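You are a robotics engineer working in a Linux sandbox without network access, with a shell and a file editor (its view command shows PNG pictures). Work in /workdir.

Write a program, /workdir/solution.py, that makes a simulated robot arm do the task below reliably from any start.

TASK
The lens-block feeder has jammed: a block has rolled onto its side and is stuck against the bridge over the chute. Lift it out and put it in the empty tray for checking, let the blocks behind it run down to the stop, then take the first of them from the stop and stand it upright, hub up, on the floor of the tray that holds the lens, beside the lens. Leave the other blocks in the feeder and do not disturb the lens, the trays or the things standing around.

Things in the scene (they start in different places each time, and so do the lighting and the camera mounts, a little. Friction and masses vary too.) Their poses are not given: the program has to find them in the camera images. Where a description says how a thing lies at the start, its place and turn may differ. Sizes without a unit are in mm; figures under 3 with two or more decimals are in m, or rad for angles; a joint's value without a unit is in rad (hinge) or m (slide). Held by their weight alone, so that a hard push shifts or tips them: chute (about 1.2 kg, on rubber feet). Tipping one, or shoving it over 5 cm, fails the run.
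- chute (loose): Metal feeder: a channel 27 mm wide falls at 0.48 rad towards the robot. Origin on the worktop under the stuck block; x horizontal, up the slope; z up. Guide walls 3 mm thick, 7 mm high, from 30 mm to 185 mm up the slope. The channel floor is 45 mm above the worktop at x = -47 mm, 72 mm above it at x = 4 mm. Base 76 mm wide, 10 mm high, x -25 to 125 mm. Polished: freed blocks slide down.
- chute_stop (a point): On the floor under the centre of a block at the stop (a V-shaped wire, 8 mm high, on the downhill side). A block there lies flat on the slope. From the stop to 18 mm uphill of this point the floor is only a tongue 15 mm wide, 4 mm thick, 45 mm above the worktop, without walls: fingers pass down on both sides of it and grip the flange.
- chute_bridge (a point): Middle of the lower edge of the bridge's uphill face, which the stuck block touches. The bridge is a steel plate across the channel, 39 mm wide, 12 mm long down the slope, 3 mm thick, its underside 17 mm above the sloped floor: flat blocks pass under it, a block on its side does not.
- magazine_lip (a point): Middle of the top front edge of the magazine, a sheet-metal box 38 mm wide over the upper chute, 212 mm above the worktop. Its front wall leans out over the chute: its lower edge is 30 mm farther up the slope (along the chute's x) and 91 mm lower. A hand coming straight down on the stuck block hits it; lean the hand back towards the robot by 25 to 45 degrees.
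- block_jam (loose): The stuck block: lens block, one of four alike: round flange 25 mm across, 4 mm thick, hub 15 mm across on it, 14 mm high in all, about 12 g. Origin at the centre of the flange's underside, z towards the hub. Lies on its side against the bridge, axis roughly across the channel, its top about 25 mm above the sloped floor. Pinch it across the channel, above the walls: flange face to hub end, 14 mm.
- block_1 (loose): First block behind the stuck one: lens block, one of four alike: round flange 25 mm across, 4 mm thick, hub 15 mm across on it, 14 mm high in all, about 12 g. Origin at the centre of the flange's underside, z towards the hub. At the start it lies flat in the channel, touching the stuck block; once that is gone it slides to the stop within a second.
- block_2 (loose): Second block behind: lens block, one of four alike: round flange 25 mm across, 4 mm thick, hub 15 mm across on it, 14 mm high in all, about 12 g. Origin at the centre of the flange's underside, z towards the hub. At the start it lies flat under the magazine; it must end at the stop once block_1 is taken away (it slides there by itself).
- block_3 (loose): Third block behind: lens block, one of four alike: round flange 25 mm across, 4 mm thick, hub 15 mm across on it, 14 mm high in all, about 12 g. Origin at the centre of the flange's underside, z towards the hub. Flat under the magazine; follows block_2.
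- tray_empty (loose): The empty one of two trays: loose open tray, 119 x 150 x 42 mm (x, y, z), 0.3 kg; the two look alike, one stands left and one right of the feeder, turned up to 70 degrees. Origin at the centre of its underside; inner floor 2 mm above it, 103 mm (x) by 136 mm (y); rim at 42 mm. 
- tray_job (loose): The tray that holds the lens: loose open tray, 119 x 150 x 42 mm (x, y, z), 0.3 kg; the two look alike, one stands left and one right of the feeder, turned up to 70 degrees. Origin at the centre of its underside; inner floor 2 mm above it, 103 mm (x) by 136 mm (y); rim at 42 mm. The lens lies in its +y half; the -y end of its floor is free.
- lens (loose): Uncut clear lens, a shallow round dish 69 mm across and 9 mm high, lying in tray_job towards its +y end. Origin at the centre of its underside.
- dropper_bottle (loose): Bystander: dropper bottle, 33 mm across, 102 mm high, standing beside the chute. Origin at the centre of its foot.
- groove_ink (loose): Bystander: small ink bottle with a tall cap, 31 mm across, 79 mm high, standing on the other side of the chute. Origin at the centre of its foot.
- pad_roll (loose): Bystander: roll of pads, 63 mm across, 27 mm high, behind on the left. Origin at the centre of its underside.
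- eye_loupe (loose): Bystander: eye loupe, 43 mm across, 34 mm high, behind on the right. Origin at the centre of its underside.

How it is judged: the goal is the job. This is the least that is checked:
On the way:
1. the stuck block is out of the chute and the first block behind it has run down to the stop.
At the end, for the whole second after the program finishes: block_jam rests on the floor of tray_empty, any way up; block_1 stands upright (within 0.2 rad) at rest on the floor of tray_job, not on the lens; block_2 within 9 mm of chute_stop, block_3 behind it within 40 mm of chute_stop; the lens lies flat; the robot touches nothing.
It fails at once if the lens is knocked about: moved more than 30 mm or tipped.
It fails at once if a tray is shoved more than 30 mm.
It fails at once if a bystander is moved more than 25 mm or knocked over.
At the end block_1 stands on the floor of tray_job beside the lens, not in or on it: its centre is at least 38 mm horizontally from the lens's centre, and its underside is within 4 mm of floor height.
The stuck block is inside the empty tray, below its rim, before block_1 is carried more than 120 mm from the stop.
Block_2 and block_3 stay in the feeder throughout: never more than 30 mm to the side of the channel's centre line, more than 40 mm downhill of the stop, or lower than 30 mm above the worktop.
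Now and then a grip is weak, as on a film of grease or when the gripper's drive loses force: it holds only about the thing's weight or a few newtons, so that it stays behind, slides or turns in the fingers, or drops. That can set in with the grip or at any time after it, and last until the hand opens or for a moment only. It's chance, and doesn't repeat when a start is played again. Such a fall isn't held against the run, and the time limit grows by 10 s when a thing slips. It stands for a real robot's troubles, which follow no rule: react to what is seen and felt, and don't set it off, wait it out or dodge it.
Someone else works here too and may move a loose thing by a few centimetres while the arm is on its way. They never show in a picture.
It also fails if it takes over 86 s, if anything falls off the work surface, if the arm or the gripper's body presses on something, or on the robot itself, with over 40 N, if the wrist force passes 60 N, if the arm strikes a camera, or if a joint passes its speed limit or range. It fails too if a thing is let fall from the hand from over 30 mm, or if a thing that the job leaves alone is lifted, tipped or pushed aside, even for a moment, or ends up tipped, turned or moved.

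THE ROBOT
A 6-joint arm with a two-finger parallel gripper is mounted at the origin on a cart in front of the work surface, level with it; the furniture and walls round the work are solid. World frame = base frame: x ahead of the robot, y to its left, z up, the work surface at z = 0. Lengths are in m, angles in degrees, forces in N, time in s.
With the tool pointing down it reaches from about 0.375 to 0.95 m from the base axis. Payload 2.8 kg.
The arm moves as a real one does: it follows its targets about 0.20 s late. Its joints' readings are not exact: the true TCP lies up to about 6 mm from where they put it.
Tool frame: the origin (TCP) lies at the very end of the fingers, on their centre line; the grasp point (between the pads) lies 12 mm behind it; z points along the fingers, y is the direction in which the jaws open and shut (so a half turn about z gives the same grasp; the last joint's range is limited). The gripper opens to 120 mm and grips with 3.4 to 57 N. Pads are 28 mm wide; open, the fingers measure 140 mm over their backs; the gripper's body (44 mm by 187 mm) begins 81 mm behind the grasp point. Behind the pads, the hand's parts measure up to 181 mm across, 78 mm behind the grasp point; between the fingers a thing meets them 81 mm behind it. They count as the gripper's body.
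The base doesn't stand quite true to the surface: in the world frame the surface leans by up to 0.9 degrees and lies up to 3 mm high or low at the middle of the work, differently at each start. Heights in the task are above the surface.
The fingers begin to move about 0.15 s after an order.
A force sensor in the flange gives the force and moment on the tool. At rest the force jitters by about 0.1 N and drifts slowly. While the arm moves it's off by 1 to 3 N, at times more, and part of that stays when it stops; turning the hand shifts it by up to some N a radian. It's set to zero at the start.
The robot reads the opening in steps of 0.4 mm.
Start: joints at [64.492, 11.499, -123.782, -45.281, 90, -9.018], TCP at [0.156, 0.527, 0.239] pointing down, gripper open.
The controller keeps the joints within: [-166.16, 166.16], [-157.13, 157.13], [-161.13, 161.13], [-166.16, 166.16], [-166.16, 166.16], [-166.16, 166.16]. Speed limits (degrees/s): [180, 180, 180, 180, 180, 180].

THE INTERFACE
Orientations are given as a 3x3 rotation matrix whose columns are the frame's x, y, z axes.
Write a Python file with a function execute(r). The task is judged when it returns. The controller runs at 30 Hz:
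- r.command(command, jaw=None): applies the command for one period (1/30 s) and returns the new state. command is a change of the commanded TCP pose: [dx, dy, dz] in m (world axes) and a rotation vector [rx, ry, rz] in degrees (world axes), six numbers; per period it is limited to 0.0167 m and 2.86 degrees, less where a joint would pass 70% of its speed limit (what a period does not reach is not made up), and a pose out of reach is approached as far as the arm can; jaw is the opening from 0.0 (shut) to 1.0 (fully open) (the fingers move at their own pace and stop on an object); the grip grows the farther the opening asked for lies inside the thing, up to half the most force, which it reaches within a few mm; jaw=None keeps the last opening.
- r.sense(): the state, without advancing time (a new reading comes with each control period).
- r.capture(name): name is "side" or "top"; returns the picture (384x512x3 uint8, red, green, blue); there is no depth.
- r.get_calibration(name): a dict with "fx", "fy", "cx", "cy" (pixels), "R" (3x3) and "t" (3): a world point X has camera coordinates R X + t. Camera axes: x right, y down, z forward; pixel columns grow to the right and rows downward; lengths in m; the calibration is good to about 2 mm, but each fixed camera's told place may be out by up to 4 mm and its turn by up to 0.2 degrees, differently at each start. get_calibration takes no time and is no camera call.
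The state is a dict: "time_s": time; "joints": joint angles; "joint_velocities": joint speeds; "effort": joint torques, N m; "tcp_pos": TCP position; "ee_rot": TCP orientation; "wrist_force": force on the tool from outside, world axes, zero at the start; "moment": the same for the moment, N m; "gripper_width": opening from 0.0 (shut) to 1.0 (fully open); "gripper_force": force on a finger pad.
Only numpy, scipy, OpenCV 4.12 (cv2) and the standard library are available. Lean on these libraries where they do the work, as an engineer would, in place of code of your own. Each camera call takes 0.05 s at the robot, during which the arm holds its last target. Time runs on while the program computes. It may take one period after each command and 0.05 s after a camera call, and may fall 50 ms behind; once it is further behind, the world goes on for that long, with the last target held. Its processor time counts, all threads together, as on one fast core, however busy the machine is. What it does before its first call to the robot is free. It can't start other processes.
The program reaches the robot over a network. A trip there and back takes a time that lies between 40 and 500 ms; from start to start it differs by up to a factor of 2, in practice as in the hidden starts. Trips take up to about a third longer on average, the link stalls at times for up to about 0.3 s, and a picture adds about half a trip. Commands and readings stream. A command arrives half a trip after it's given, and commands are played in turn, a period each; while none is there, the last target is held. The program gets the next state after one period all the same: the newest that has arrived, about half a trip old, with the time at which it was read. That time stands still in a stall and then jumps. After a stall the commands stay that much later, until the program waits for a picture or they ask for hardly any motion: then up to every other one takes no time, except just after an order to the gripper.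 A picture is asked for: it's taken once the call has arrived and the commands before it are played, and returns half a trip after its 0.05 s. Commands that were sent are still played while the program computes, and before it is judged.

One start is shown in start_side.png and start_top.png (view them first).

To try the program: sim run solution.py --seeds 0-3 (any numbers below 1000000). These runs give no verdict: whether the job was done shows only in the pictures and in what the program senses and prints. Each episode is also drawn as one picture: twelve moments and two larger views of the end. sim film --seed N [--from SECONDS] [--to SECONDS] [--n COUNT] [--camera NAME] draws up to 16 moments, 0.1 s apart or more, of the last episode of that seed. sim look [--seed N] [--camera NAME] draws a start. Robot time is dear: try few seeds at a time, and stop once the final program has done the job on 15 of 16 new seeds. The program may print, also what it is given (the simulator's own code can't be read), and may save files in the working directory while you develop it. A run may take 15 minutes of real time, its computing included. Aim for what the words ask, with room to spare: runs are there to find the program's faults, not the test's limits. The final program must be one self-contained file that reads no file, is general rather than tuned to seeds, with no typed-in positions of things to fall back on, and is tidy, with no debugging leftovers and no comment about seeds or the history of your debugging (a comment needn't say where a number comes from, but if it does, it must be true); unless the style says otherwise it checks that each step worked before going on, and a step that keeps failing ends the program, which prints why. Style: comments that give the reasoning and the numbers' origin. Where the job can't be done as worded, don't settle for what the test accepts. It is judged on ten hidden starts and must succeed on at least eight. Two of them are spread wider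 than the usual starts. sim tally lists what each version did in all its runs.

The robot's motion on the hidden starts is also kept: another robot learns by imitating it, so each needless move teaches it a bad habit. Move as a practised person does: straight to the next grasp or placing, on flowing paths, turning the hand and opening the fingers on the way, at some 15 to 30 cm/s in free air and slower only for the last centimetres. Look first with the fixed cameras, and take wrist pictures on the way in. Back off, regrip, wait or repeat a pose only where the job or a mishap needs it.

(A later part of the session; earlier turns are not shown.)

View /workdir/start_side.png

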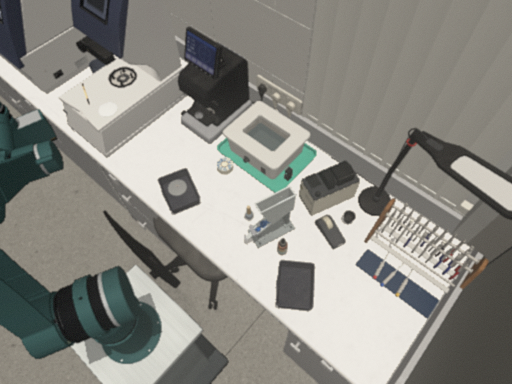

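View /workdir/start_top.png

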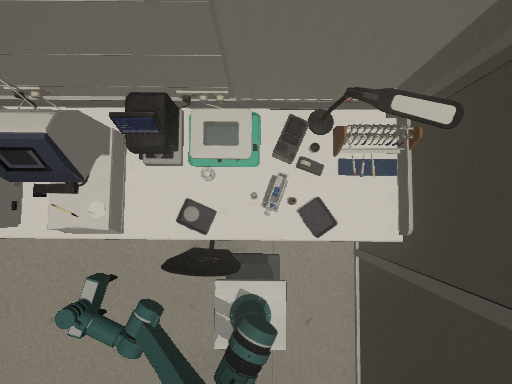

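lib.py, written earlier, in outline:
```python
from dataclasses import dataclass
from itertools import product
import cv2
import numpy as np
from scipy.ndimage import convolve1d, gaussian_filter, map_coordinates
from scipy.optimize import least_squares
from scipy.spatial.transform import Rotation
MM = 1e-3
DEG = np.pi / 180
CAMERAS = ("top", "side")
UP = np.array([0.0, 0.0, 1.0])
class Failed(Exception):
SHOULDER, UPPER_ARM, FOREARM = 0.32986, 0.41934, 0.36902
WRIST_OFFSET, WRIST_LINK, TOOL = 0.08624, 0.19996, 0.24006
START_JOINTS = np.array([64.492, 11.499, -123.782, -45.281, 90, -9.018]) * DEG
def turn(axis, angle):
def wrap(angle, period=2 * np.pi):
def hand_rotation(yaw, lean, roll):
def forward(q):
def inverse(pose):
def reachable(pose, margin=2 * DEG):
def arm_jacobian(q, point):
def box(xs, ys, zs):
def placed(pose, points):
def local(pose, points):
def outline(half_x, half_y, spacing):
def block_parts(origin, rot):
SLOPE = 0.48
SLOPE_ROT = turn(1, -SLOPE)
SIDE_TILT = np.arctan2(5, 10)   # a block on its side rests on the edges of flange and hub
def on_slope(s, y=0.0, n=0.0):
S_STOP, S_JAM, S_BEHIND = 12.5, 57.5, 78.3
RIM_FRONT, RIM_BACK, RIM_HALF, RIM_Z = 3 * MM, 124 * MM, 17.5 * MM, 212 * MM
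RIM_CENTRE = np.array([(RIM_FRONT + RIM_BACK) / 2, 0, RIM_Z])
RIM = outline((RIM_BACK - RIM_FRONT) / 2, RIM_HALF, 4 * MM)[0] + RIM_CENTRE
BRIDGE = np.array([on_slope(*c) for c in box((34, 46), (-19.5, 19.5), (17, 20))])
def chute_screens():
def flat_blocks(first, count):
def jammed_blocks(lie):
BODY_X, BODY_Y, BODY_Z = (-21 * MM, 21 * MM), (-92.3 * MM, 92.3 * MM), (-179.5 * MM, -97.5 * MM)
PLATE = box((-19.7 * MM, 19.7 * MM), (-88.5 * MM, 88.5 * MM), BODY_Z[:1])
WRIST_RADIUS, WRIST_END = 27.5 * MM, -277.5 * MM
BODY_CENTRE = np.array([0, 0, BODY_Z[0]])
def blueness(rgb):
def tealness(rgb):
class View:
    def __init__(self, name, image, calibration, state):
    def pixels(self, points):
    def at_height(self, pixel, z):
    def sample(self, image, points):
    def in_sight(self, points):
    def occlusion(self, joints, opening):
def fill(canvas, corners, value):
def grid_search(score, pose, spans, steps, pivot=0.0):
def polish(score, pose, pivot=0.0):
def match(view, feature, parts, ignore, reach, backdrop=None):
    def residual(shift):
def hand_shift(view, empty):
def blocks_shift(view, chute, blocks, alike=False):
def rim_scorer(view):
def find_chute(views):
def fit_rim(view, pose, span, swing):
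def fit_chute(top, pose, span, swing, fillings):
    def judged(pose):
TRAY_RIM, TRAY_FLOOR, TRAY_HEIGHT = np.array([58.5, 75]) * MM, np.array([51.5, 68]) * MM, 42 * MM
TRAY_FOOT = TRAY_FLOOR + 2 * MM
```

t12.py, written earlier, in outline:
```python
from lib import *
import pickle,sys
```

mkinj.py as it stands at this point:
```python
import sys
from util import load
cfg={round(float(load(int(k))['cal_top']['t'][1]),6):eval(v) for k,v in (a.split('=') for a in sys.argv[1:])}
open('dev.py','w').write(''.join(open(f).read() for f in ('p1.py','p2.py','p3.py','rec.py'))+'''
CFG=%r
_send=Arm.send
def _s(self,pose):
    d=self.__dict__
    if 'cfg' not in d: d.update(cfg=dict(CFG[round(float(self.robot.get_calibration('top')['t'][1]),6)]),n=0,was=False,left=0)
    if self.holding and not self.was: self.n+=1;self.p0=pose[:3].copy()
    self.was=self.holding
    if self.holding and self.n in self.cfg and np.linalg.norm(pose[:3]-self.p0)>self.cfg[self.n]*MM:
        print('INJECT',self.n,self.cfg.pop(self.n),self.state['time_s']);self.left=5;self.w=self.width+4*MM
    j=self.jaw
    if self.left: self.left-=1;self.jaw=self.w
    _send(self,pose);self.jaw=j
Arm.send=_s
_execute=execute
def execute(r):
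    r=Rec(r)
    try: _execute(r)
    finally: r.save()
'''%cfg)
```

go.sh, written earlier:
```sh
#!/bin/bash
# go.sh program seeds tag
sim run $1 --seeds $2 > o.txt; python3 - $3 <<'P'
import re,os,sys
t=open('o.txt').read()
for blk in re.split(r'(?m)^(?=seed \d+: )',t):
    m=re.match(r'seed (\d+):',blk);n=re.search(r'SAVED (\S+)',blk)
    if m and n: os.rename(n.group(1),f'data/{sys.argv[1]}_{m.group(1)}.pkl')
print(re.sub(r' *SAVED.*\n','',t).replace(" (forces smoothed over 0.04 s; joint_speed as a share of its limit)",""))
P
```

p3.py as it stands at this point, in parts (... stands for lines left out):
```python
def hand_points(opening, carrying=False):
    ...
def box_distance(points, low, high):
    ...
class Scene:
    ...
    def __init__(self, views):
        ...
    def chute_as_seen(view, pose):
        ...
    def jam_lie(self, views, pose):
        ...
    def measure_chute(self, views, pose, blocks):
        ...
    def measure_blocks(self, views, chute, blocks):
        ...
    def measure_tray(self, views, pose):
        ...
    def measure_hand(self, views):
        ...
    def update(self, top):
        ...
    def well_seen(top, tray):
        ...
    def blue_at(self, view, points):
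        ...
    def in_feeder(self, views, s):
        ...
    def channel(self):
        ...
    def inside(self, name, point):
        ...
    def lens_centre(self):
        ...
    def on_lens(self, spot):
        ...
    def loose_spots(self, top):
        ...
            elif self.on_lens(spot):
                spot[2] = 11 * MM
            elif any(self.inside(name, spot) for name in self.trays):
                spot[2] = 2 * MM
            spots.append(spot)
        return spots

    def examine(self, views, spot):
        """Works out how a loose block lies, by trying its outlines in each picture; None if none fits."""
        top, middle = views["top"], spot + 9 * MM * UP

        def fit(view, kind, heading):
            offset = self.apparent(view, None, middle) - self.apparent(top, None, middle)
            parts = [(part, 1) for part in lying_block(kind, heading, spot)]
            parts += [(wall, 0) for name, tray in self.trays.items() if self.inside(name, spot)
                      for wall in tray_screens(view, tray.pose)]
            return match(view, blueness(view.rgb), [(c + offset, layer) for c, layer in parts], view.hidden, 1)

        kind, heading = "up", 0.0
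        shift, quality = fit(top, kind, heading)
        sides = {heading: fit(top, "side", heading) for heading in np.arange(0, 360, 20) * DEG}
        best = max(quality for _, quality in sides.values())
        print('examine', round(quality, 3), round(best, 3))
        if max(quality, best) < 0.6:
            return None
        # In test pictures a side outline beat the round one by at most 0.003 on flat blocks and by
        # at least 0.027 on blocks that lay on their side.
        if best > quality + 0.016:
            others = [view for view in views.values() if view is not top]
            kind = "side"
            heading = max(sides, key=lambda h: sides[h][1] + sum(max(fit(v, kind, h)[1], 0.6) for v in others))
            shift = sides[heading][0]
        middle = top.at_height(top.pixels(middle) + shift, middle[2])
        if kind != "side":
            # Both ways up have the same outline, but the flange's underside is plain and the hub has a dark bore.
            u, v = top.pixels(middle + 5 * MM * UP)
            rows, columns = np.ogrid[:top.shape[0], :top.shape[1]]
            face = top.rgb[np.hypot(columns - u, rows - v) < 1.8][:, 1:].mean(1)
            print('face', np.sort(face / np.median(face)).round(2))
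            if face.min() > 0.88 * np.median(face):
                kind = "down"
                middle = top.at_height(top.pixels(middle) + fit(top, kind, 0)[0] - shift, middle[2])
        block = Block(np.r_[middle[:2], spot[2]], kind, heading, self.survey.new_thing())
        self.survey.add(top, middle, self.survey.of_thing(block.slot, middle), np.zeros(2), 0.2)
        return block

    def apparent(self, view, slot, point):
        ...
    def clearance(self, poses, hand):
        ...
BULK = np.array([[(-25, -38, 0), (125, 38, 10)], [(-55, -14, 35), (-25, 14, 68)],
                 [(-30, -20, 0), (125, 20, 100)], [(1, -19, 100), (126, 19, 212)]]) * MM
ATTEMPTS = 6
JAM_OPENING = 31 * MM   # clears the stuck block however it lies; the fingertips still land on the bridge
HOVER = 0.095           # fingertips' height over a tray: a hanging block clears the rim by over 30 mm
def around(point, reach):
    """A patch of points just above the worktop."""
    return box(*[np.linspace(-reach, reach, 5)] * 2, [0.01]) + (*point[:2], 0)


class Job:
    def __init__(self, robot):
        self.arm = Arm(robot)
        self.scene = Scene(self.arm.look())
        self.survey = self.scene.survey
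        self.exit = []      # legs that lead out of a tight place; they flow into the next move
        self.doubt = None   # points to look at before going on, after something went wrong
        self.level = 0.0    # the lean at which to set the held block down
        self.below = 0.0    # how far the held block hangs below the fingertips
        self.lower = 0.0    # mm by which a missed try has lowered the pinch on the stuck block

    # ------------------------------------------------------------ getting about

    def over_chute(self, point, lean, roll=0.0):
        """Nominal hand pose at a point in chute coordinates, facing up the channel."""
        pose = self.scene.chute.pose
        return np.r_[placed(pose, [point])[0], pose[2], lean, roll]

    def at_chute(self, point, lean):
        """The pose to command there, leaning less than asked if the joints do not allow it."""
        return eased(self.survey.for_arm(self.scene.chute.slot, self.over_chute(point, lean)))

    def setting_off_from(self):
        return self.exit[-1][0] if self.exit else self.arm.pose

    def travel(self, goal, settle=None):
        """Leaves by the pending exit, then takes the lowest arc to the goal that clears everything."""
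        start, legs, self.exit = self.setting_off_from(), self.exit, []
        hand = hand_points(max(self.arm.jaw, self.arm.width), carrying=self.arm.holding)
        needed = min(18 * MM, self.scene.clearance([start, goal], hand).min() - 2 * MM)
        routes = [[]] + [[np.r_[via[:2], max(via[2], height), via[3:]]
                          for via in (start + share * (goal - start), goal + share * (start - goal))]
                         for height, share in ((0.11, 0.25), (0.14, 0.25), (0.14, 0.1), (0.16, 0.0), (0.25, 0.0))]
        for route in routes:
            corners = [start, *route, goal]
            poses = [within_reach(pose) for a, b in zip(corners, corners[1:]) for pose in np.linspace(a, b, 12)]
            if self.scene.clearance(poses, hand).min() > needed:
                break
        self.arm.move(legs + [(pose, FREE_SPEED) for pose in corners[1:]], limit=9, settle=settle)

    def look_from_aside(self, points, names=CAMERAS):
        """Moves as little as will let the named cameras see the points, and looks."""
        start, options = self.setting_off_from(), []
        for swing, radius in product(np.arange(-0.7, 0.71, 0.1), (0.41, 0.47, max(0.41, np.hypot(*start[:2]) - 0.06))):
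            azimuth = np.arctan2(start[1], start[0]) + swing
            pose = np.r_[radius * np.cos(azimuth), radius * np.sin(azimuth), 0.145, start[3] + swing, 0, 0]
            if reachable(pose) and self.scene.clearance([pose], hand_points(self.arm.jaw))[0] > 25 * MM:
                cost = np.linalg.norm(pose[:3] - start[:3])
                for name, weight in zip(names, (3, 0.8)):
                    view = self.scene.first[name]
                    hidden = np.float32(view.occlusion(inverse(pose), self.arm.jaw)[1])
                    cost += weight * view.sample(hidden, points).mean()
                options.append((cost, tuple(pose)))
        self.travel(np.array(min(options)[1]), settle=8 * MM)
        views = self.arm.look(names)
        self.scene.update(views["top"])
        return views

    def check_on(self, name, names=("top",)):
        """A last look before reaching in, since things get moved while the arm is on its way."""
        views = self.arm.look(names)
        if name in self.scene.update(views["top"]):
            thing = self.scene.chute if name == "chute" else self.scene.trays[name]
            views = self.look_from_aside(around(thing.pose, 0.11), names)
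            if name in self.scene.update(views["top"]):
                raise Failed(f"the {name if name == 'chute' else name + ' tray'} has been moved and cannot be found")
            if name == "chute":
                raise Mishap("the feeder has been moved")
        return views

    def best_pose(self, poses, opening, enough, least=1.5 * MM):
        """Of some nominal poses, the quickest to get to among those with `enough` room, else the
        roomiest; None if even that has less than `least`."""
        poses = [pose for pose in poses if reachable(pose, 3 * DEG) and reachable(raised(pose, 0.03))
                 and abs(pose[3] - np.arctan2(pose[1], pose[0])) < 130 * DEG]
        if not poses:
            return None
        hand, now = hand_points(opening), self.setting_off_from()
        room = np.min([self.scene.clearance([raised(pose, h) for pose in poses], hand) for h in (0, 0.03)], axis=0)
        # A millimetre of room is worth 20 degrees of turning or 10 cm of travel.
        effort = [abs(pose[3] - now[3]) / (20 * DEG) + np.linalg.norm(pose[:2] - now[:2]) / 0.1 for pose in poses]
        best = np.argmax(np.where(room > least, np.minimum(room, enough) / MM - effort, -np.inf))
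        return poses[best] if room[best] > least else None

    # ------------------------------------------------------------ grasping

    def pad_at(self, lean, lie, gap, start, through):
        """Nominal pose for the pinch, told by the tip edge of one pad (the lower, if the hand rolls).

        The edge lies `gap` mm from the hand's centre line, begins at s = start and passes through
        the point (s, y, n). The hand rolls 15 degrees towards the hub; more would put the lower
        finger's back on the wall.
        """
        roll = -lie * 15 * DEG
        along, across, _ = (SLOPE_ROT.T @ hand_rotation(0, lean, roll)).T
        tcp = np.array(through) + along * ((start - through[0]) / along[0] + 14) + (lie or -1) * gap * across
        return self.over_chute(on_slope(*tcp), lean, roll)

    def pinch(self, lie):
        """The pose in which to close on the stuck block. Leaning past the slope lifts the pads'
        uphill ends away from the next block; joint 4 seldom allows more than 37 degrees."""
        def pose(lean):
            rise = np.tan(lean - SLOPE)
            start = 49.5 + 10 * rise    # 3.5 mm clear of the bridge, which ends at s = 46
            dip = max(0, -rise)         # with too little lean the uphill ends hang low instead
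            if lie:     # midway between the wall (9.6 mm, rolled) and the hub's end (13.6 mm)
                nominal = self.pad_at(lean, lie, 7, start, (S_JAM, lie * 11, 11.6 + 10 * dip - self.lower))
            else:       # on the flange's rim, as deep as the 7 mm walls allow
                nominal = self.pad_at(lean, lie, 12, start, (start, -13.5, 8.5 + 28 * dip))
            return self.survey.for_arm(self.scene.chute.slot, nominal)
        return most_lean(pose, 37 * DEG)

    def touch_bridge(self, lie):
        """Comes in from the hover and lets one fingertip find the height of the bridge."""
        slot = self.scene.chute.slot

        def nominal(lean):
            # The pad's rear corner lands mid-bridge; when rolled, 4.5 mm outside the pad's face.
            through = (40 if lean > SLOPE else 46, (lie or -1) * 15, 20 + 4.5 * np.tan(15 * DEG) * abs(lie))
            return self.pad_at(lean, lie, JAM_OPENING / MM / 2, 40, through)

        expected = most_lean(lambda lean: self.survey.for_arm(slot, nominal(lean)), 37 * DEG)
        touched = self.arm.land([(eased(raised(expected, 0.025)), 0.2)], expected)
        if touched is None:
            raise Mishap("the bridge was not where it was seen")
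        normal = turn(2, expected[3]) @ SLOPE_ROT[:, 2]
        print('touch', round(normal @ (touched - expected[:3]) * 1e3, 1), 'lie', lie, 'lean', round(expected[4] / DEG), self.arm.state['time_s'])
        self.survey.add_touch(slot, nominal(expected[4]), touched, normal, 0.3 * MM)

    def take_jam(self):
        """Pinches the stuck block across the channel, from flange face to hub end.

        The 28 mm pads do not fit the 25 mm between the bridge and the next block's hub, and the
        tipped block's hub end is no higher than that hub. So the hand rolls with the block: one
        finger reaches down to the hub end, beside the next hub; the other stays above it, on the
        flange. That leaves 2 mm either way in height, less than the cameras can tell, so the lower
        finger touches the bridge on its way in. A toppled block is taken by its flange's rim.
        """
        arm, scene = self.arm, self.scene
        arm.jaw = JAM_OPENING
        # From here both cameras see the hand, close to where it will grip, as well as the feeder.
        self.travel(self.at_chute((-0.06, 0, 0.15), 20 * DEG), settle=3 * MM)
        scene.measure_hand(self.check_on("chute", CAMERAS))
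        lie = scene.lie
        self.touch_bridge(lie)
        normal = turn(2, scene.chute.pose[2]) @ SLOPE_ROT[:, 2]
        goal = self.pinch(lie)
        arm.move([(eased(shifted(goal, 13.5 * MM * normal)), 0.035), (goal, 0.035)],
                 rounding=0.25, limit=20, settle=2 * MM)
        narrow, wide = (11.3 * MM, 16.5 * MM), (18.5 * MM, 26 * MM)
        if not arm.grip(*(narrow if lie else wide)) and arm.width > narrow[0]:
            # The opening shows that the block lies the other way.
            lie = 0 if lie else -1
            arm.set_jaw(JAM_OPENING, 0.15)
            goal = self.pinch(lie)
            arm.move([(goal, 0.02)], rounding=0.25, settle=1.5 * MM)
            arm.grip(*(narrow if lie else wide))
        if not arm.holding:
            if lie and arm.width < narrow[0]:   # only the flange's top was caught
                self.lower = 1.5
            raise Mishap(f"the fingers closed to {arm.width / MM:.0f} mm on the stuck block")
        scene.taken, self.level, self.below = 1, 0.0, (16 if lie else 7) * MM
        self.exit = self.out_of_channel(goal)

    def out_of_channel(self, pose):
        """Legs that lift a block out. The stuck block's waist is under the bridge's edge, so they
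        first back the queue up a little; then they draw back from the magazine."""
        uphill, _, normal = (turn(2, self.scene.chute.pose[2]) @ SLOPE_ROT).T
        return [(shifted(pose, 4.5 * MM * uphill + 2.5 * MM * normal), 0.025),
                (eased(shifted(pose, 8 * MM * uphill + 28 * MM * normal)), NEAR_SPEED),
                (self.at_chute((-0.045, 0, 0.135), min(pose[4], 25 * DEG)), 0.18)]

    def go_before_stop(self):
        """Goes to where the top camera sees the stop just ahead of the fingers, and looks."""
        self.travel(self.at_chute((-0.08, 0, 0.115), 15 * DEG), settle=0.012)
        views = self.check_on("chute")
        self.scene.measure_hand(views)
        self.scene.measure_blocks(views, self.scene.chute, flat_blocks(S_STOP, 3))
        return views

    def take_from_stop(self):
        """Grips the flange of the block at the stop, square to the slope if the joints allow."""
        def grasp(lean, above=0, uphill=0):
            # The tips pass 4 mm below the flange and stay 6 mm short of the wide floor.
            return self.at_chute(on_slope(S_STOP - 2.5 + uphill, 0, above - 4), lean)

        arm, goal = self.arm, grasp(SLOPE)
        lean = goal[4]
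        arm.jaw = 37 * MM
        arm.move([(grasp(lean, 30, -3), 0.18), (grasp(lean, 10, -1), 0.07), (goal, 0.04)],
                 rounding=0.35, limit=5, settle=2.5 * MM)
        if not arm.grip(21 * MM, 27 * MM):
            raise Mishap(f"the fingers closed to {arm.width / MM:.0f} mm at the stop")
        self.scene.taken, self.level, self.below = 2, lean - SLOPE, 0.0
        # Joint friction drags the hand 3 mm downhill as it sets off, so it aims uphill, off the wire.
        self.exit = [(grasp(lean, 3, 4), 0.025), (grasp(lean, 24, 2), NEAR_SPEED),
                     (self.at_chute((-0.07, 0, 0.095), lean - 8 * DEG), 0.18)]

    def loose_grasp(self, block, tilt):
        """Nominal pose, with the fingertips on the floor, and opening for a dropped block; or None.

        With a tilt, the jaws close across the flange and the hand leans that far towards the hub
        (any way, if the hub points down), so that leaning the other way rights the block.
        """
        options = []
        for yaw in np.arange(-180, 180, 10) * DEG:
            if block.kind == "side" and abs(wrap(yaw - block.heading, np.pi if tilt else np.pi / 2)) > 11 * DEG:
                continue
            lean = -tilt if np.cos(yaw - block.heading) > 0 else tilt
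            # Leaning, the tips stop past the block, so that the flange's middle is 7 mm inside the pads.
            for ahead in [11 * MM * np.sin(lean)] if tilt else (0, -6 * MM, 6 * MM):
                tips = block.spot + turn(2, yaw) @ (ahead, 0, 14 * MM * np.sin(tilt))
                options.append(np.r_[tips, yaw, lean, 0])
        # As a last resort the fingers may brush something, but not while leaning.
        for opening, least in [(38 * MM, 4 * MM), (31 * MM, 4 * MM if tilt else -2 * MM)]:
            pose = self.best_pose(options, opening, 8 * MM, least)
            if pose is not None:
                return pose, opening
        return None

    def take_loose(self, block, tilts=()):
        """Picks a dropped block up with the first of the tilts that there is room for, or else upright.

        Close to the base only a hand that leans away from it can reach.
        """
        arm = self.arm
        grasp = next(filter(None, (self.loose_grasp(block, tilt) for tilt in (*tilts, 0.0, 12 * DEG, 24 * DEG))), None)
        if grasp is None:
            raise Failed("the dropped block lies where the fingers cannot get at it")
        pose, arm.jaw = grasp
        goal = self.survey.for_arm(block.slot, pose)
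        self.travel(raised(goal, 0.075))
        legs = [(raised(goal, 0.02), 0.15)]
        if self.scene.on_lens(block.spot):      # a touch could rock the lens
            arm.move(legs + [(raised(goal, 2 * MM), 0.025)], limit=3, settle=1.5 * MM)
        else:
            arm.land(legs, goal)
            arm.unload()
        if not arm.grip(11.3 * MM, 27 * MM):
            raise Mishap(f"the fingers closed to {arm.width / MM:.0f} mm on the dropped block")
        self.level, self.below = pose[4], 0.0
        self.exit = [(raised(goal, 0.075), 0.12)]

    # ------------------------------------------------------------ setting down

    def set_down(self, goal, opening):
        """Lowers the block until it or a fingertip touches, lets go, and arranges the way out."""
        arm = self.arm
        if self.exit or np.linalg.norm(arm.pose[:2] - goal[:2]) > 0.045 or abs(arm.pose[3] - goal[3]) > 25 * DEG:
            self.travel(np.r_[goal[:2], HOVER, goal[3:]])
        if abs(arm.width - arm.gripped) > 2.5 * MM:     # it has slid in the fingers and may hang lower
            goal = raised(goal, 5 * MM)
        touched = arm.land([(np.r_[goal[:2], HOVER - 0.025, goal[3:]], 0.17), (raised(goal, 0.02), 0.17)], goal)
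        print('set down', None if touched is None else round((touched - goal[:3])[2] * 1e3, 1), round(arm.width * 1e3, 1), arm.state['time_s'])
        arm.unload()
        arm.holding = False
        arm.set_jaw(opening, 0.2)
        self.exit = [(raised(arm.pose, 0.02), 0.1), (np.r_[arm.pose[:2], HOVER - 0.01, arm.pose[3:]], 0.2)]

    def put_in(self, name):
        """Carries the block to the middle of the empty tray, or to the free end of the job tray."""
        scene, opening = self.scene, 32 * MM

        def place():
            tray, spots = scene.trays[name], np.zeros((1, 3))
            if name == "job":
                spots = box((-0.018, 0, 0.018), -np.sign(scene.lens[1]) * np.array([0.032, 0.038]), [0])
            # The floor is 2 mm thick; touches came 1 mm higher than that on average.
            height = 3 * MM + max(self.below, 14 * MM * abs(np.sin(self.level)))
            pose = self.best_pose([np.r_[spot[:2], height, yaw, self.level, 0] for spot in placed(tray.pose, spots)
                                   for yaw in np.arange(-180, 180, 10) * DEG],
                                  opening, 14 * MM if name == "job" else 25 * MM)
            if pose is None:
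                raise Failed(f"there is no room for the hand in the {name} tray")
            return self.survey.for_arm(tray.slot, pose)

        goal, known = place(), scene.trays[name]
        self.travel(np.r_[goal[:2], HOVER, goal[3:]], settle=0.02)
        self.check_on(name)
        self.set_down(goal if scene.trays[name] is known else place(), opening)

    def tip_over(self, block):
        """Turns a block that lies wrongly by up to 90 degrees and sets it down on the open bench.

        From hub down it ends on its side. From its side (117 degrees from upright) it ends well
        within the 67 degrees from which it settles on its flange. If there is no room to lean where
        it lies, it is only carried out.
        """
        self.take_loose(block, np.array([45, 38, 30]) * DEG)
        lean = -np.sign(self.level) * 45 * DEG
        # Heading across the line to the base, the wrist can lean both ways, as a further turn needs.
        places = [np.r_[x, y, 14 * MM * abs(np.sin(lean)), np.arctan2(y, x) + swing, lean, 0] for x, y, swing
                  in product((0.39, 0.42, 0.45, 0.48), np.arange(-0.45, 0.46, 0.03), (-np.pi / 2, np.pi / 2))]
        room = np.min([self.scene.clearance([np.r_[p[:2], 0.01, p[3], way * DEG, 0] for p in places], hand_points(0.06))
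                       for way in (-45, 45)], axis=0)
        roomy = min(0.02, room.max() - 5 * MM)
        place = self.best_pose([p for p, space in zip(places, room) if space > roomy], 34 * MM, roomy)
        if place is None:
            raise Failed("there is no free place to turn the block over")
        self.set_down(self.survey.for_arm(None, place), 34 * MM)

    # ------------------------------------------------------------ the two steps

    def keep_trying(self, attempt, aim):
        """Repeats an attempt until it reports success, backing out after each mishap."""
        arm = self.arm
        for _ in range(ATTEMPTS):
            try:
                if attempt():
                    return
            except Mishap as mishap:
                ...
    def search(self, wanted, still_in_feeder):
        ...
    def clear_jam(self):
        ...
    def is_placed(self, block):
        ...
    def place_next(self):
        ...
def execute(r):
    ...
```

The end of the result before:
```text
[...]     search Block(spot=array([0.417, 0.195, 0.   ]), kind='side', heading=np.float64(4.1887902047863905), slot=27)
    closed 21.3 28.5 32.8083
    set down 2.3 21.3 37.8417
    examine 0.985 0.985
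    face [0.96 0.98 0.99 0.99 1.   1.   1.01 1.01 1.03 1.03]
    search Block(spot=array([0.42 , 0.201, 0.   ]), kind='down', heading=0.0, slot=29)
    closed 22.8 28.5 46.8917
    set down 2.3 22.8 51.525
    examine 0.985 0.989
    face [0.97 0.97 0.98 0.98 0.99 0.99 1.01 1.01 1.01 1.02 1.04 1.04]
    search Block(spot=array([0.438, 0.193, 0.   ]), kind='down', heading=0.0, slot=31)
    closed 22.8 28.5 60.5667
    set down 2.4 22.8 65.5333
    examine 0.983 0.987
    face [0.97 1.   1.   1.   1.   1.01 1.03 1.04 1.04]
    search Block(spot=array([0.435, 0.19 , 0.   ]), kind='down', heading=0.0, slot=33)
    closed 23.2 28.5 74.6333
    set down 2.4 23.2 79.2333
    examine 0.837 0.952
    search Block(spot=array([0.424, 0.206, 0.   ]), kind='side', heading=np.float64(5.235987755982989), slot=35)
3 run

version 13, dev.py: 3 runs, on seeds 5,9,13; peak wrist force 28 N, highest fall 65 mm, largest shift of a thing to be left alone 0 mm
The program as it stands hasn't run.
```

```bash
cd /workdir; cat > t21.py <<'E'
from lib import *
import pickle
T=[]
for f,t,X,h in (('i3_9',22.6,(.516,.093),2.094),('i3_9',49.2,(.39,-.003),4.887),('i3_13',23.5,(.417,.195),4.189),('i3_13',79.3,(.424,.206),5.236)):
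    d=pickle.load(open(f'data/{f}.pkl','rb'));col=[]
    P=[p for p in d['pics'] if p[2]['time_s']>t][:2]
    for n,im,st in P:
        v=View(n,im,d['cal'][n],st);c=v.pixels(np.r_[X,.01]);p=c.astype(int)-12
        a=cv2.resize(np.uint8(255*(im[p[1]:p[1]+24,p[0]:p[0]+24,::-1]/255.)**.7),(360,360),interpolation=0)
        e=v.pixels(np.r_[X,.01]+.03*np.array([np.cos(h),np.sin(h),0]))
        cv2.arrowedLine(a,(40,40),tuple((40+(e-c)*4).astype(int)),(0,0,255),2)
        col.append(a)
    T.append(cv2.vconcat(col))
cv2.imwrite('pics/z.png',cv2.hconcat(T))
E
python3 t21.py; python3 -c "
from t12 import *
show('i3_13',32,33.2,2);show('i3_13',37.3,38.8,3); show('i3_9',29.3,30.6,2)"
```

View /workdir/pics/z.png

```text
Traceback (most recent call last):
  File "/workdir/t21.py", line 5, in <module>
    d=pickle.load(open(f'data/{f}.pkl','rb'));col=[]
                  ~~~~^^^^^^^^^^^^^^^^^^^^^^
FileNotFoundError: [Errno 2] No such file or directory: 'data/i3_13.pkl'
Traceback (most recent call last):
  File "<string>", line 3, in <module>
    show('i3_13',32,33.2,2);show('i3_13',37.3,38.8,3); show('i3_9',29.3,30.6,2)
    ~~~~^^^^^^^^^^^^^^^^^^^
  File "/workdir/t12.py", line 5, in show
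    d=pickle.load(open(f'data/{f}.pkl','rb'));L=[l for l in d['log'] if t0<l['time_s']<t1]
                  ~~~~^^^^^^^^^^^^^^^^^^^^^^
FileNotFoundError: [Errno 2] No such file or directory: 'data/i3_13.pkl'
```

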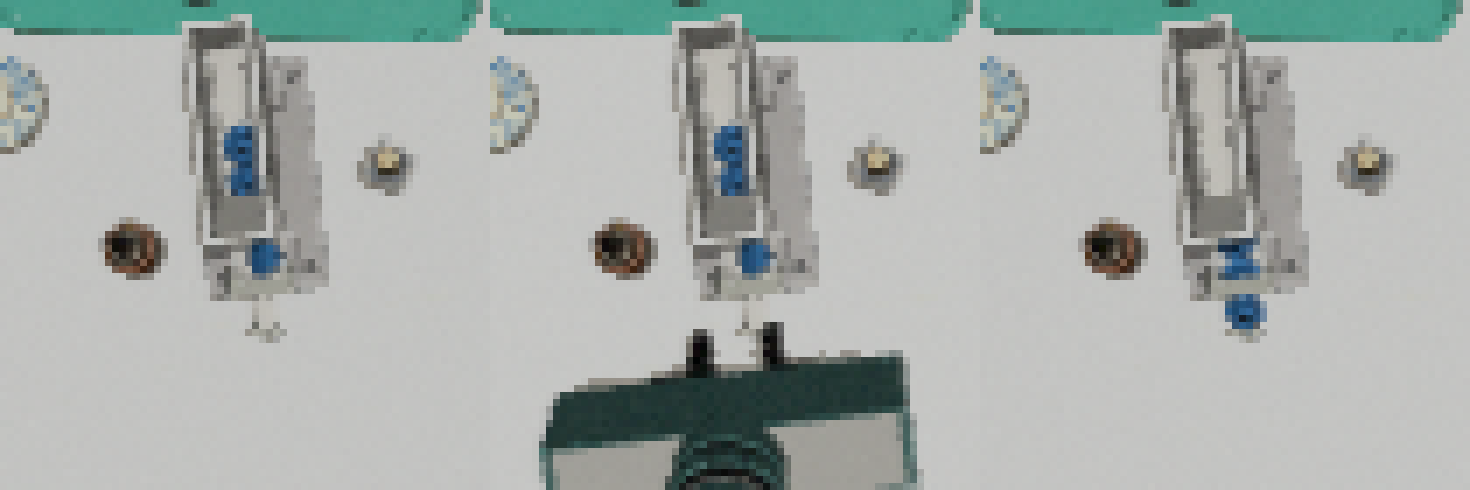

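```bash
cd /workdir; sed -i "s/,('i3_13',23.5,(.417,.195),4.189),('i3_13',79.3,(.424,.206),5.236))/,('i2_13',22,(.415,.195),4.189))/" t21.py; python3 t21.py; sim film --seed 13 --from 30 --to 39 --n 12 --camera side;  python3 -c "
from t12 import *
show('i3_9',29.3,30.6,2)"
```

View /workdir/pics/z.png

```text
picture: /workdir/pics/part_0_13.png
i3_9 [539.5 -21.2   7.5] -1 [(array([-0.7, -1.9]), np.float64(0.9209651470323936)), (array([-1.3, -1.3]), np.float64(0.9452733162458291))]
[-0. -0. -0.]
   29.31 [511.1  85.3   6.9] [-50.1 -38.2   0.1] 38.1 2.9 [0. 0. 0.]
   29.38 [511.2  85.3   6.9] [-50.1 -38.2   0.1] 38.1 2.7 [ 0.9 -0.4 -0.4]
   29.44 [511.2  85.3   6.9] [-50.1 -38.2   0.1] 38.1 2.6 [ 0.3 -0.5 -0.6]
   29.51 [511.2  85.3   6.9] [-50.1 -38.2   0.1] 38.1 2.4 [ 0.2 -1.  -1.3]
   29.57 [511.2  85.3   7. ] [-50.1 -38.2   0.1] 38.1 1.9 [ 0.7 -1.4 -2. ]
   29.63 [511.6  85.5   7.3] [-50.1 -38.1   0.2] 38.1 0.2 [ 4.3 -2.7 -4.8]
   29.7 [512.4  85.8   8.5] [-50.2 -38.2   0.4] 38.1 0.0 [ 4.3 -1.7 -6. ]
   29.77 [512.   85.7   9.2] [-50.2 -38.1   0.3] 38.1 0.0 [ 4.3 -1.2 -5.6]
   29.84 [511.6  85.6   9.6] [-50.1 -38.1   0.2] 38.1 0.0 [ 4.  -1.6 -5.7]
   29.91 [511.5  85.6  10. ] [-50.1 -38.1   0.2] 37.7 0.0 [ 4.4 -1.9 -5.7]
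   29.98 [511.4  85.6  10.2] [-50.1 -38.1   0.1] 34.0 0.0 [ 4.6 -2.1 -5.8]
   30.03 [511.3  85.5  10.3] [-50.1 -38.1   0.1] 29.5 0.0 [ 4.9 -1.7 -6.2]
   30.11 [511.2  85.5  10.3] [-50.1 -38.1   0.1] 23.5 0.0 [ 4.8 -1.7 -5.9]
   30.18 [511.1  85.5  10.3] [-50.  -38.    0.1] 18.7 24.8 [ 4.8 -1.8 -5.9]
   30.24 [511.   85.5  10.3] [-50.  -38.    0.1] 18.7 24.8 [ 4.7 -1.4 -5.8]
   30.3 [511.   85.4  10.3] [-50.  -38.    0.1] 18.7 24.7 [ 4.8 -1.8 -5.6]
   30.38 [510.9  85.5  10.3] [-50. -38.   0.] 18.7 24.7 [ 4.7 -1.6 -6.1]
   30.44 [510.9  85.4  10.3] [-50. -38.   0.] 18.7 24.7 [ 4.8 -1.3 -5.8]
   30.51 [510.9  85.5  10.3] [-50. -38.   0.] 18.7 24.7 [ 4.7 -1.3 -5.9]
   30.57 [510.9  85.4  10.3] [-50. -38.   0.] 18.7 24.7 [ 4.4 -1.6 -5.9]
```

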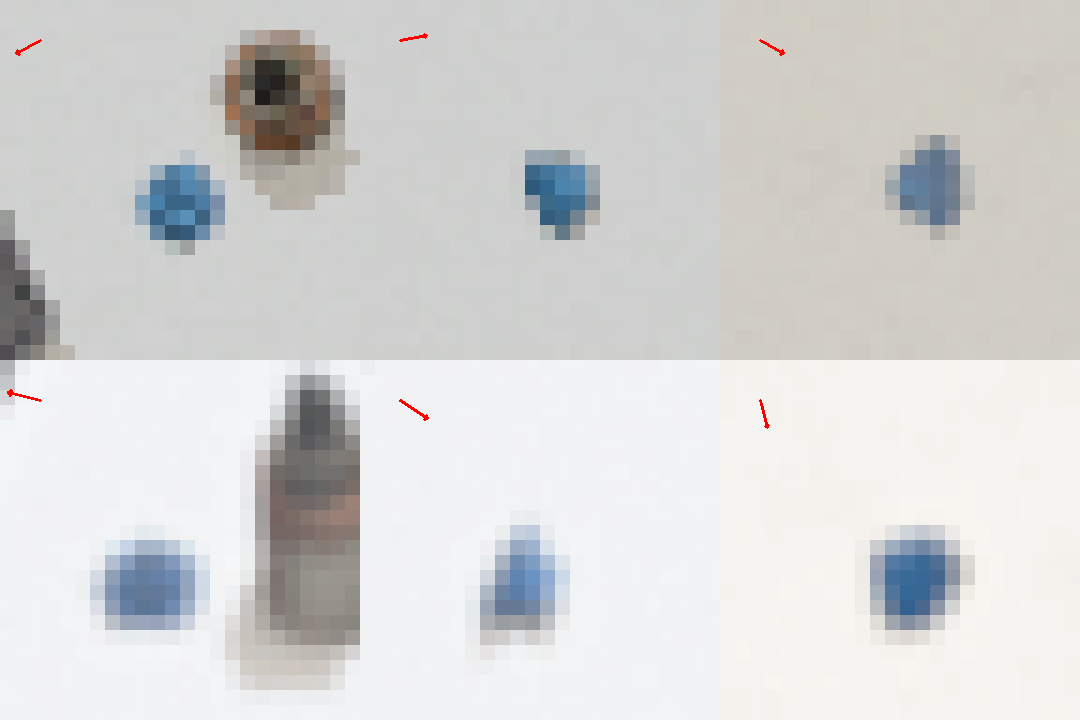

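```bash
cd /workdir; cat > t22.py <<'E'
from lib import *
import pickle,glob,io,contextlib
np.set_printoptions(precision=3,suppress=True,linewidth=220)
T=[]
for f in sorted(glob.glob('data/i[123]_*.pkl')):
    d=pickle.load(open(f,'rb'));W=[View(n,im,d['cal'][n],st) for n,im,st in d['pics']]
    sc=Scene(dict(top=W[0],side=W[1]));sc.measure_hand(dict(top=W[2],side=W[3]));seen=[]
    for i in range(4,len(W)-1):
        if W[i].name=='top' and W[i+1].name=='side':
            top,side=W[i],W[i+1]
            for spot in sc.loose_spots(top):
                if sc.inside('empty',spot) or any(np.linalg.norm(spot-s)<.003 for s in seen): continue
                seen.append(spot);middle=spot+9*MM*UP
                def fit(view,kind,heading,clip):
                    offset = sc.apparent(view, None, middle) - sc.apparent(top, None, middle)
                    parts = [(part, 1) for part in lying_block(kind, heading, spot)]
                    parts += [(wall, 0) for name, tray in sc.trays.items() if sc.inside(name, spot) for wall in tray_screens(view, tray.pose)]
                    b=blueness(view.rgb)
                    return match(view, np.maximum(b,0) if clip else b, [(c + offset, layer) for c, layer in parts], view.hidden, 1)[1]
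                row=[]
                for clip in (0,1):
                    R=np.array([[fit(v,k,0,clip) for v in (top,side)] for k in('up','down')]);H=np.arange(0,360,20);S=np.array([[fit(v,'side',h*DEG,clip) for v in (top,side)] for h in H])
                    k=np.maximum(S,.6).sum(1).argmax();row+=[R[0],R[1],S[k],H[k]]
                print(len(T),f[5:],spot,*row)
                col=[]
                for v,j in((top,i),(side,i+1)):
                    p=v.pixels(sc.apparent(v,None,middle)).astype(int)-8
                    col.append(cv2.resize(np.uint8(255*(d['pics'][j][1][p[1]:p[1]+16,p[0]:p[0]+16,::-1]/255.)**.7),(144,144),interpolation=0))
                cv2.putText(col[0],str(len(T)),(2,14),0,.5,(0,0,255));T.append(cv2.vconcat(col))
while len(T)%10:T.append(T[0]*0)
cv2.imwrite('pics/z.png',cv2.vconcat([cv2.hconcat(T[i:i+10]) for i in range(0,len(T),10)]))
E
python3 t22.py
```

View /workdir/pics/z.png

View /workdir/pics/part_0_13.png

```text
0 i1_1.pkl [ 0.403 -0.165  0.   ] [0.989 0.853] [0.988 0.846] [0.967 0.934] 200 [0.989 0.859] [0.988 0.852] [0.967 0.935] 200
1 i1_2.pkl [ 0.376 -0.007  0.   ] [0.988 0.948] [0.987 0.943] [0.962 0.954] 140 [0.985 0.918] [0.984 0.912] [0.963 0.941] 140
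2 i1_3.pkl [0.422 0.125 0.   ] [0.901 0.776] [0.897 0.774] [0.941 0.924] 220 [0.899 0.783] [0.895 0.78 ] [0.946 0.92 ] 200
3 i1_5.pkl [ 0.358 -0.03   0.   ] [0.977 0.951] [0.975 0.948] [0.973 0.957] 40 [0.976 0.951] [0.974 0.948] [0.973 0.957] 40
4 i1_6.pkl [ 0.42  -0.093  0.   ] [0.975 0.953] [0.973 0.946] [0.936 0.958] 40 [0.974 0.948] [0.973 0.941] [0.944 0.948] 60
5 i1_7.pkl [ 0.516 -0.198  0.002] [0.987 0.992] [0.985 0.991] [0.967 0.988] 0 [0.99  0.993] [0.987 0.992] [0.971 0.989] 0
6 i1_7.pkl [ 0.506 -0.206  0.002] [0.901 0.777] [0.897 0.765] [0.97  0.959] 160 [0.902 0.776] [0.898 0.764] [0.976 0.961] 160
7 i2_13.pkl [0.417 0.191 0.   ] [0.899 0.788] [0.892 0.785] [0.959 0.891] 320 [0.896 0.789] [0.889 0.784] [0.958 0.889] 320
8 i2_13.pkl [0.438 0.398 0.002] [0.928 0.916] [0.926 0.91 ] [0.966 0.967] 160 [0.928 0.916] [0.926 0.91 ] [0.966 0.969] 160
9 i2_13.pkl [0.396 0.21  0.   ] [0.971 0.868] [0.972 0.866] [0.946 0.932] 200 [0.971 0.862] [0.971 0.859] [0.946 0.932] 200
10 i2_16.pkl [ 0.471 -0.203  0.   ] [0.975 0.942] [0.974 0.937] [0.966 0.953] 320 [0.975 0.941] [0.973 0.936] [0.966 0.952] 320
11 i2_5.pkl [0.339 0.009 0.   ] [0.938 0.896] [0.935 0.898] [0.923 0.912] 80 [0.973 0.925] [0.972 0.918] [0.967 0.93 ] 100
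12 i2_6.pkl [ 0.421 -0.097  0.   ] [0.966 0.954] [0.967 0.948] [0.929 0.957] 60 [0.965 0.949] [0.966 0.944] [0.93  0.953] 60
13 i2_7.pkl [ 0.472 -0.2    0.011] [0.983 0.982] [0.983 0.983] [0.957 0.969] 340 [0.983 0.983] [0.983 0.984] [0.957 0.969] 340
14 i2_9.pkl [0.484 0.09  0.   ] [0.978 0.94 ] [0.976 0.942] [0.98  0.938] 40 [0.979 0.939] [0.977 0.942] [0.981 0.938] 40
15 i3_5.pkl [0.368 0.054 0.   ] [0.982 0.958] [0.979 0.956] [0.974 0.959] 60 [0.981 0.955] [0.979 0.953] [0.974 0.957] 60
16 i3_9.pkl [0.514 0.095 0.   ] [0.956 0.945] [0.954 0.942] [0.979 0.927] 120 [0.973 0.945] [0.97  0.942] [0.99  0.929] 0
17 i3_9.pkl [ 0.401 -0.012  0.   ] [0.987 0.931] [0.985 0.926] [0.975 0.947] 140 [0.988 0.931] [0.987 0.925] [0.974 0.948] 140
18 i3_9.pkl [ 0.39  -0.006  0.   ] [0.837 0.594] [0.833 0.592] [0.922 0.819] 300 [0.843 0.596] [0.838 0.593] [0.925 0.819] 300
19 i3_9.pkl [0.395 0.003 0.   ] [0.975 0.956] [0.974 0.953] [0.97  0.954] 20 [0.977 0.956] [0.976 0.953] [0.969 0.954] 20
```

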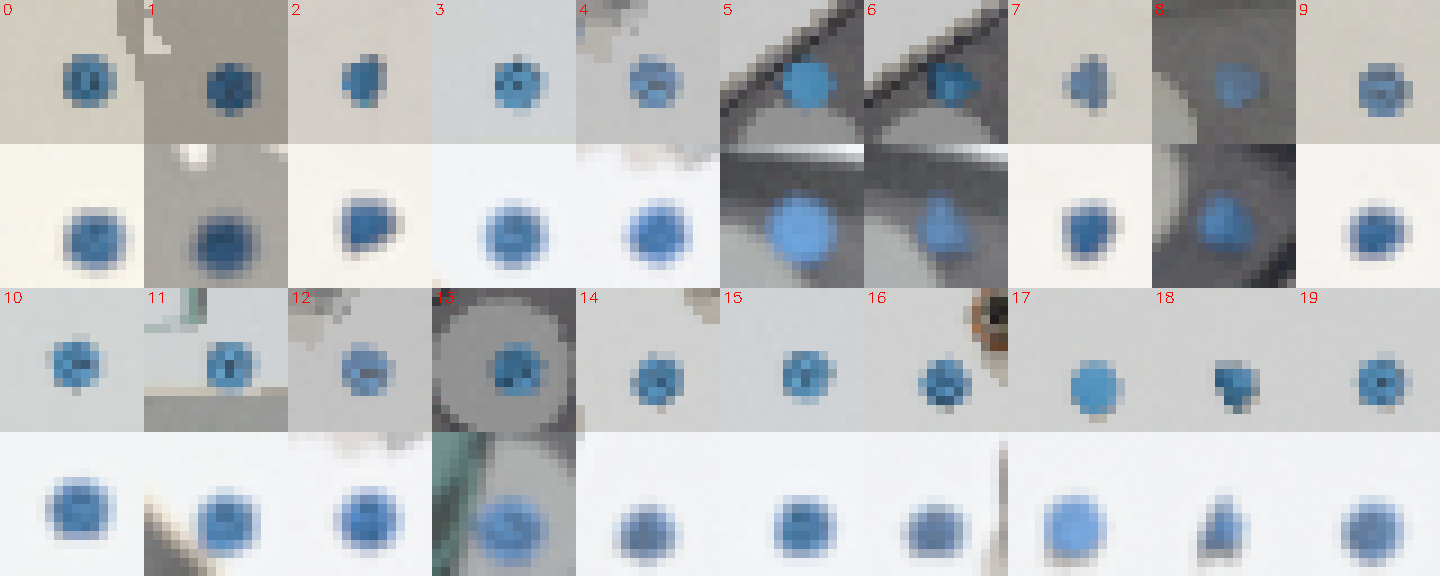

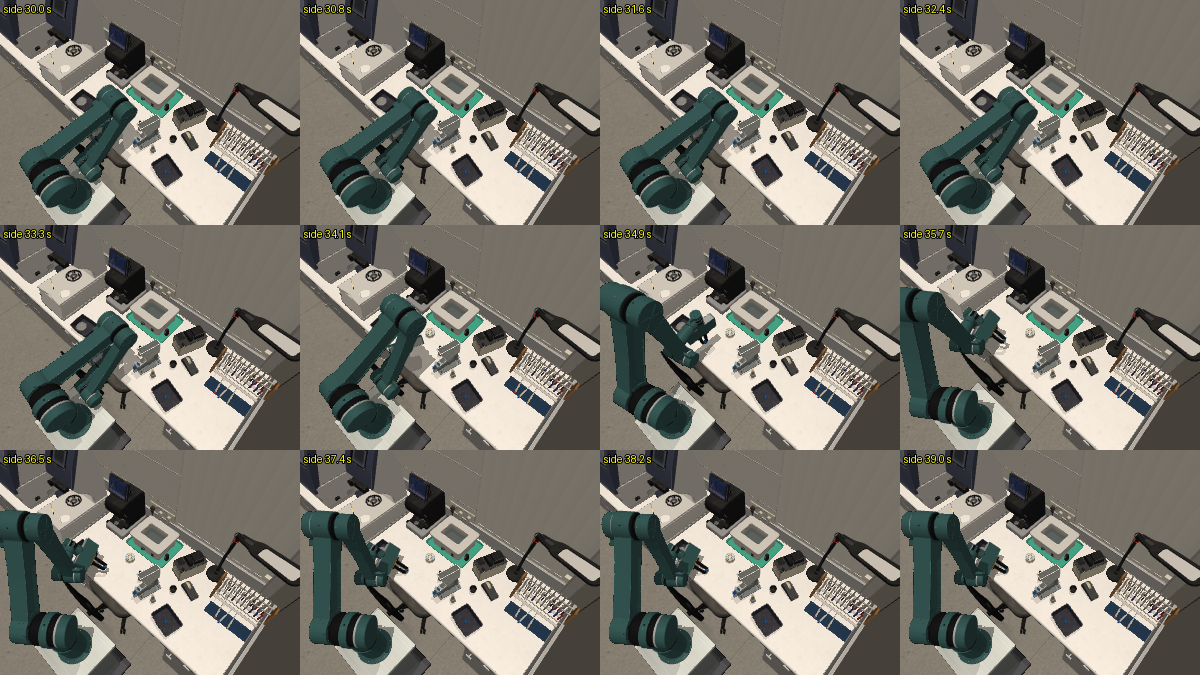

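```bash
cd /workdir; python3 - <<'E'
p=open('p3.py').read()
old=p[p.index("    def examine(self"):p.index("        middle = top.at_height(top.pixels(middle) + shift, middle[2])\n")]
p=p.replace(old,'''    def examine(self, views, spot):
        """Works out how a loose block lies from its outline and its top face; None if no outline fits."""
        top, middle = views["top"], spot + 9 * MM * UP
        # Brown things next to the block count as less blue than grey, which would spoil the fit.
        blues = {name: np.maximum(blueness(view.rgb), 0) for name, view in views.items()}

        def fit(view, kind, heading):
            offset = self.apparent(view, None, middle) - self.apparent(top, None, middle)
            parts = [(part, 1) for part in lying_block(kind, heading, spot)]
            parts += [(wall, 0) for name, tray in self.trays.items() if self.inside(name, spot)
                      for wall in tray_screens(view, tray.pose)]
            return match(view, blues[view.name], [(c + offset, layer) for c, layer in parts], view.hidden, 1)

        kind, heading = "up", 0.0
        shift, quality = fit(top, kind, heading)
        sides = {heading: fit(top, "side", heading) for heading in np.arange(0, 360, 20) * DEG}
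        best = max(quality for _, quality in sides.values())
        print('examine', round(quality, 3), round(best, 3))
        if max(quality, best) < 0.6:
            return None
        # In test pictures a side outline beat the round one by at most 0.017 on flat blocks and by
        # at least 0.027 on blocks that lay on their side.
        if best > quality + 0.022:
            others = [view for view in views.values() if view is not top]
            kind = "side"
            heading = max(sides, key=lambda h: sides[h][1] + sum(max(fit(v, kind, h)[1], 0.6) for v in others))
            shift = sides[heading][0]
''')
old=p[p.index("    def tip_over(self"):p.index("    # ------------------------------------------------------------ the two steps")]
p=p.replace(old,'''    def tip_over(self, block):
        """Picks up a block that lies wrongly with the hand leaning one way, and sets it down on the
        open bench with the hand leaning the other way.

        A block settles on its flange from within 67 degrees of upright. It starts 117 degrees away
        if it lies on its side, and 180 if its hub points down. Where there is no room to lean that
        far, it ends on its side or is only carried out, and the next attempt goes on from there.
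        """
        tilts = np.array([62, 54, 45, 38, 30]) * DEG
        tilts = tilts if block.kind == "down" else tilts[2:]
        self.take_loose(block, tilts)
        for tilt in tilts:
            lean = -np.sign(self.level) * tilt
            # Heading across the line to the base, the wrist can lean both ways, as a further turn needs.
            places = [np.r_[x, y, 14 * MM * abs(np.sin(lean)), np.arctan2(y, x) + swing, lean, 0] for x, y, swing
                      in product((0.39, 0.42, 0.45, 0.48), np.arange(-0.45, 0.46, 0.03), (-np.pi / 2, np.pi / 2))]
            room = np.min([self.scene.clearance([np.r_[p[:2], 0.01, p[3], way, 0] for p in places], hand_points(0.06))
                           for way in (-tilt, tilt)], axis=0)
            roomy = np.clip(room.max() - 5 * MM, 8 * MM, 20 * MM)
            place = self.best_pose([p for p, space in zip(places, room) if space > roomy], 34 * MM, roomy)
            if place is not None:
                return self.set_down(self.survey.for_arm(None, place), 34 * MM)
        raise Failed("there is no free place to turn the block over")

''')
open('p3.py','w').write(p)
E
python3 mkinj.py '9={2:120}' '13={2:220}'; cat >> dev.py <<'E'
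_ex=Scene.examine
def _e(self,views,spot):
    b=_ex(self,views,spot)
    if b and not hasattr(self,'once'):
        self.once=1
        if b.kind=='up': b.kind='side';b.heading=2.09;print('FORCED side')
    return b
Scene.examine=_e
E
./go.sh dev.py 9,13 i4; sim tally | tail -2
```

```text
seed 9: ran (67.39 s, 0.88 s of it while the program computed)
  peaks: {'wrist_N': 25.38, 'joint_speed': 0.47}
  printed:
    touch -0.7 lie -1 lean 37 7.2
    closed 14.6 23.4 9.1333
    set down 0.4 12.7 14.125
    closed 23.2 28.5 19.7833
    INJECT 2 120 21.35
    22.3 s: the block slipped
    examine 0.984 0.981
    face [0.81 0.83 0.87 0.87 0.92 1.08 1.08 1.22 1.23 1.36]
    FORCED side
    search Block(spot=array([0.486, 0.087, 0.   ]), kind='side', heading=2.09, slot=27)
    closed 17.6 23.5 29.9333
    set down 1.4 17.6 34.7333
    examine 0.983 0.981
    face [0.94 0.97 0.99 0.99 1.   1.   1.01 1.02 1.02 1.04]
    search Block(spot=array([ 0.395, -0.012,  0.   ]), kind='down', heading=0.0, slot=29)
    closed 22.8 28.5 44.3167
    set down 2.6 22.8 49.65
    examine 0.983 0.98
    face [0.81 0.89 0.93 0.95 0.96 0.97 1.03 1.04 1.05 1.08 1.12 1.25]
    search Block(spot=array([ 0.398, -0.017,  0.   ]), kind='up', heading=0.0, slot=31)
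    closed 21.3 26.1 58.25
    set down 1.8 21.3 62.8417
    examine 0.985 0.962
    face [0.34 0.7  0.93 0.94 1.   1.   1.03 1.05 1.06 1.17]
    Done.
seed 13: ran (79.77 s, 1.2 s of it while the program computed)
  peaks: {'wrist_N': 20.36, 'joint_speed': 0.48}
  printed:
    touch 1.8 lie -1 lean 30 6.8333
    closed 12.3 27.4 8.8667
    set down -1.9 12.0 14.2833
    closed 22.8 28.5 20.325
    INJECT 2 220 22.425
    23.5 s: the block slipped
    examine 0.968 0.968
    face [0.61 0.94 0.96 0.97 1.   1.02 1.06 1.08 1.11]
    FORCED side
    search Block(spot=array([0.421, 0.179, 0.   ]), kind='side', heading=2.09, slot=27)
    closed 17.6 23.8 31.1
    set down 0.8 17.6 35.9333
    examine 0.884 0.946
    search Block(spot=array([0.428, 0.213, 0.   ]), kind='side', heading=np.float64(4.886921905584122), slot=29)
    closed 18.3 26.8 44.9333
    set down 2.3 18.3 49.5667
    examine 0.814 0.941
    search Block(spot=array([0.433, 0.217, 0.   ]), kind='side', heading=np.float64(4.537856055185257), slot=31)
    closed 22.4 28.5 58.225
    set down 2.4 22.4 62.8917
    examine 0.967 0.969
    face [0.63 0.85 0.88 0.98 1.   1.   1.04 1.08 1.1  1.15]
    search Block(spot=array([0.425, 0.216, 0.   ]), kind='up', heading=0.0, slot=33)
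    closed 20.2 25.2 71.2917
    set down 4.4 20.6 75.1
    examine 0.958 0.944
    face [0.61 0.71 0.96 0.99 1.   1.   1.03 1.08 1.08 1.19]
    Done.
2 run

version 14, dev.py: 2 runs, on seeds 9,13; peak wrist force 25 N, highest fall 75 mm, largest shift of a thing to be left alone 0 mm
The program as it stands hasn't run.
```

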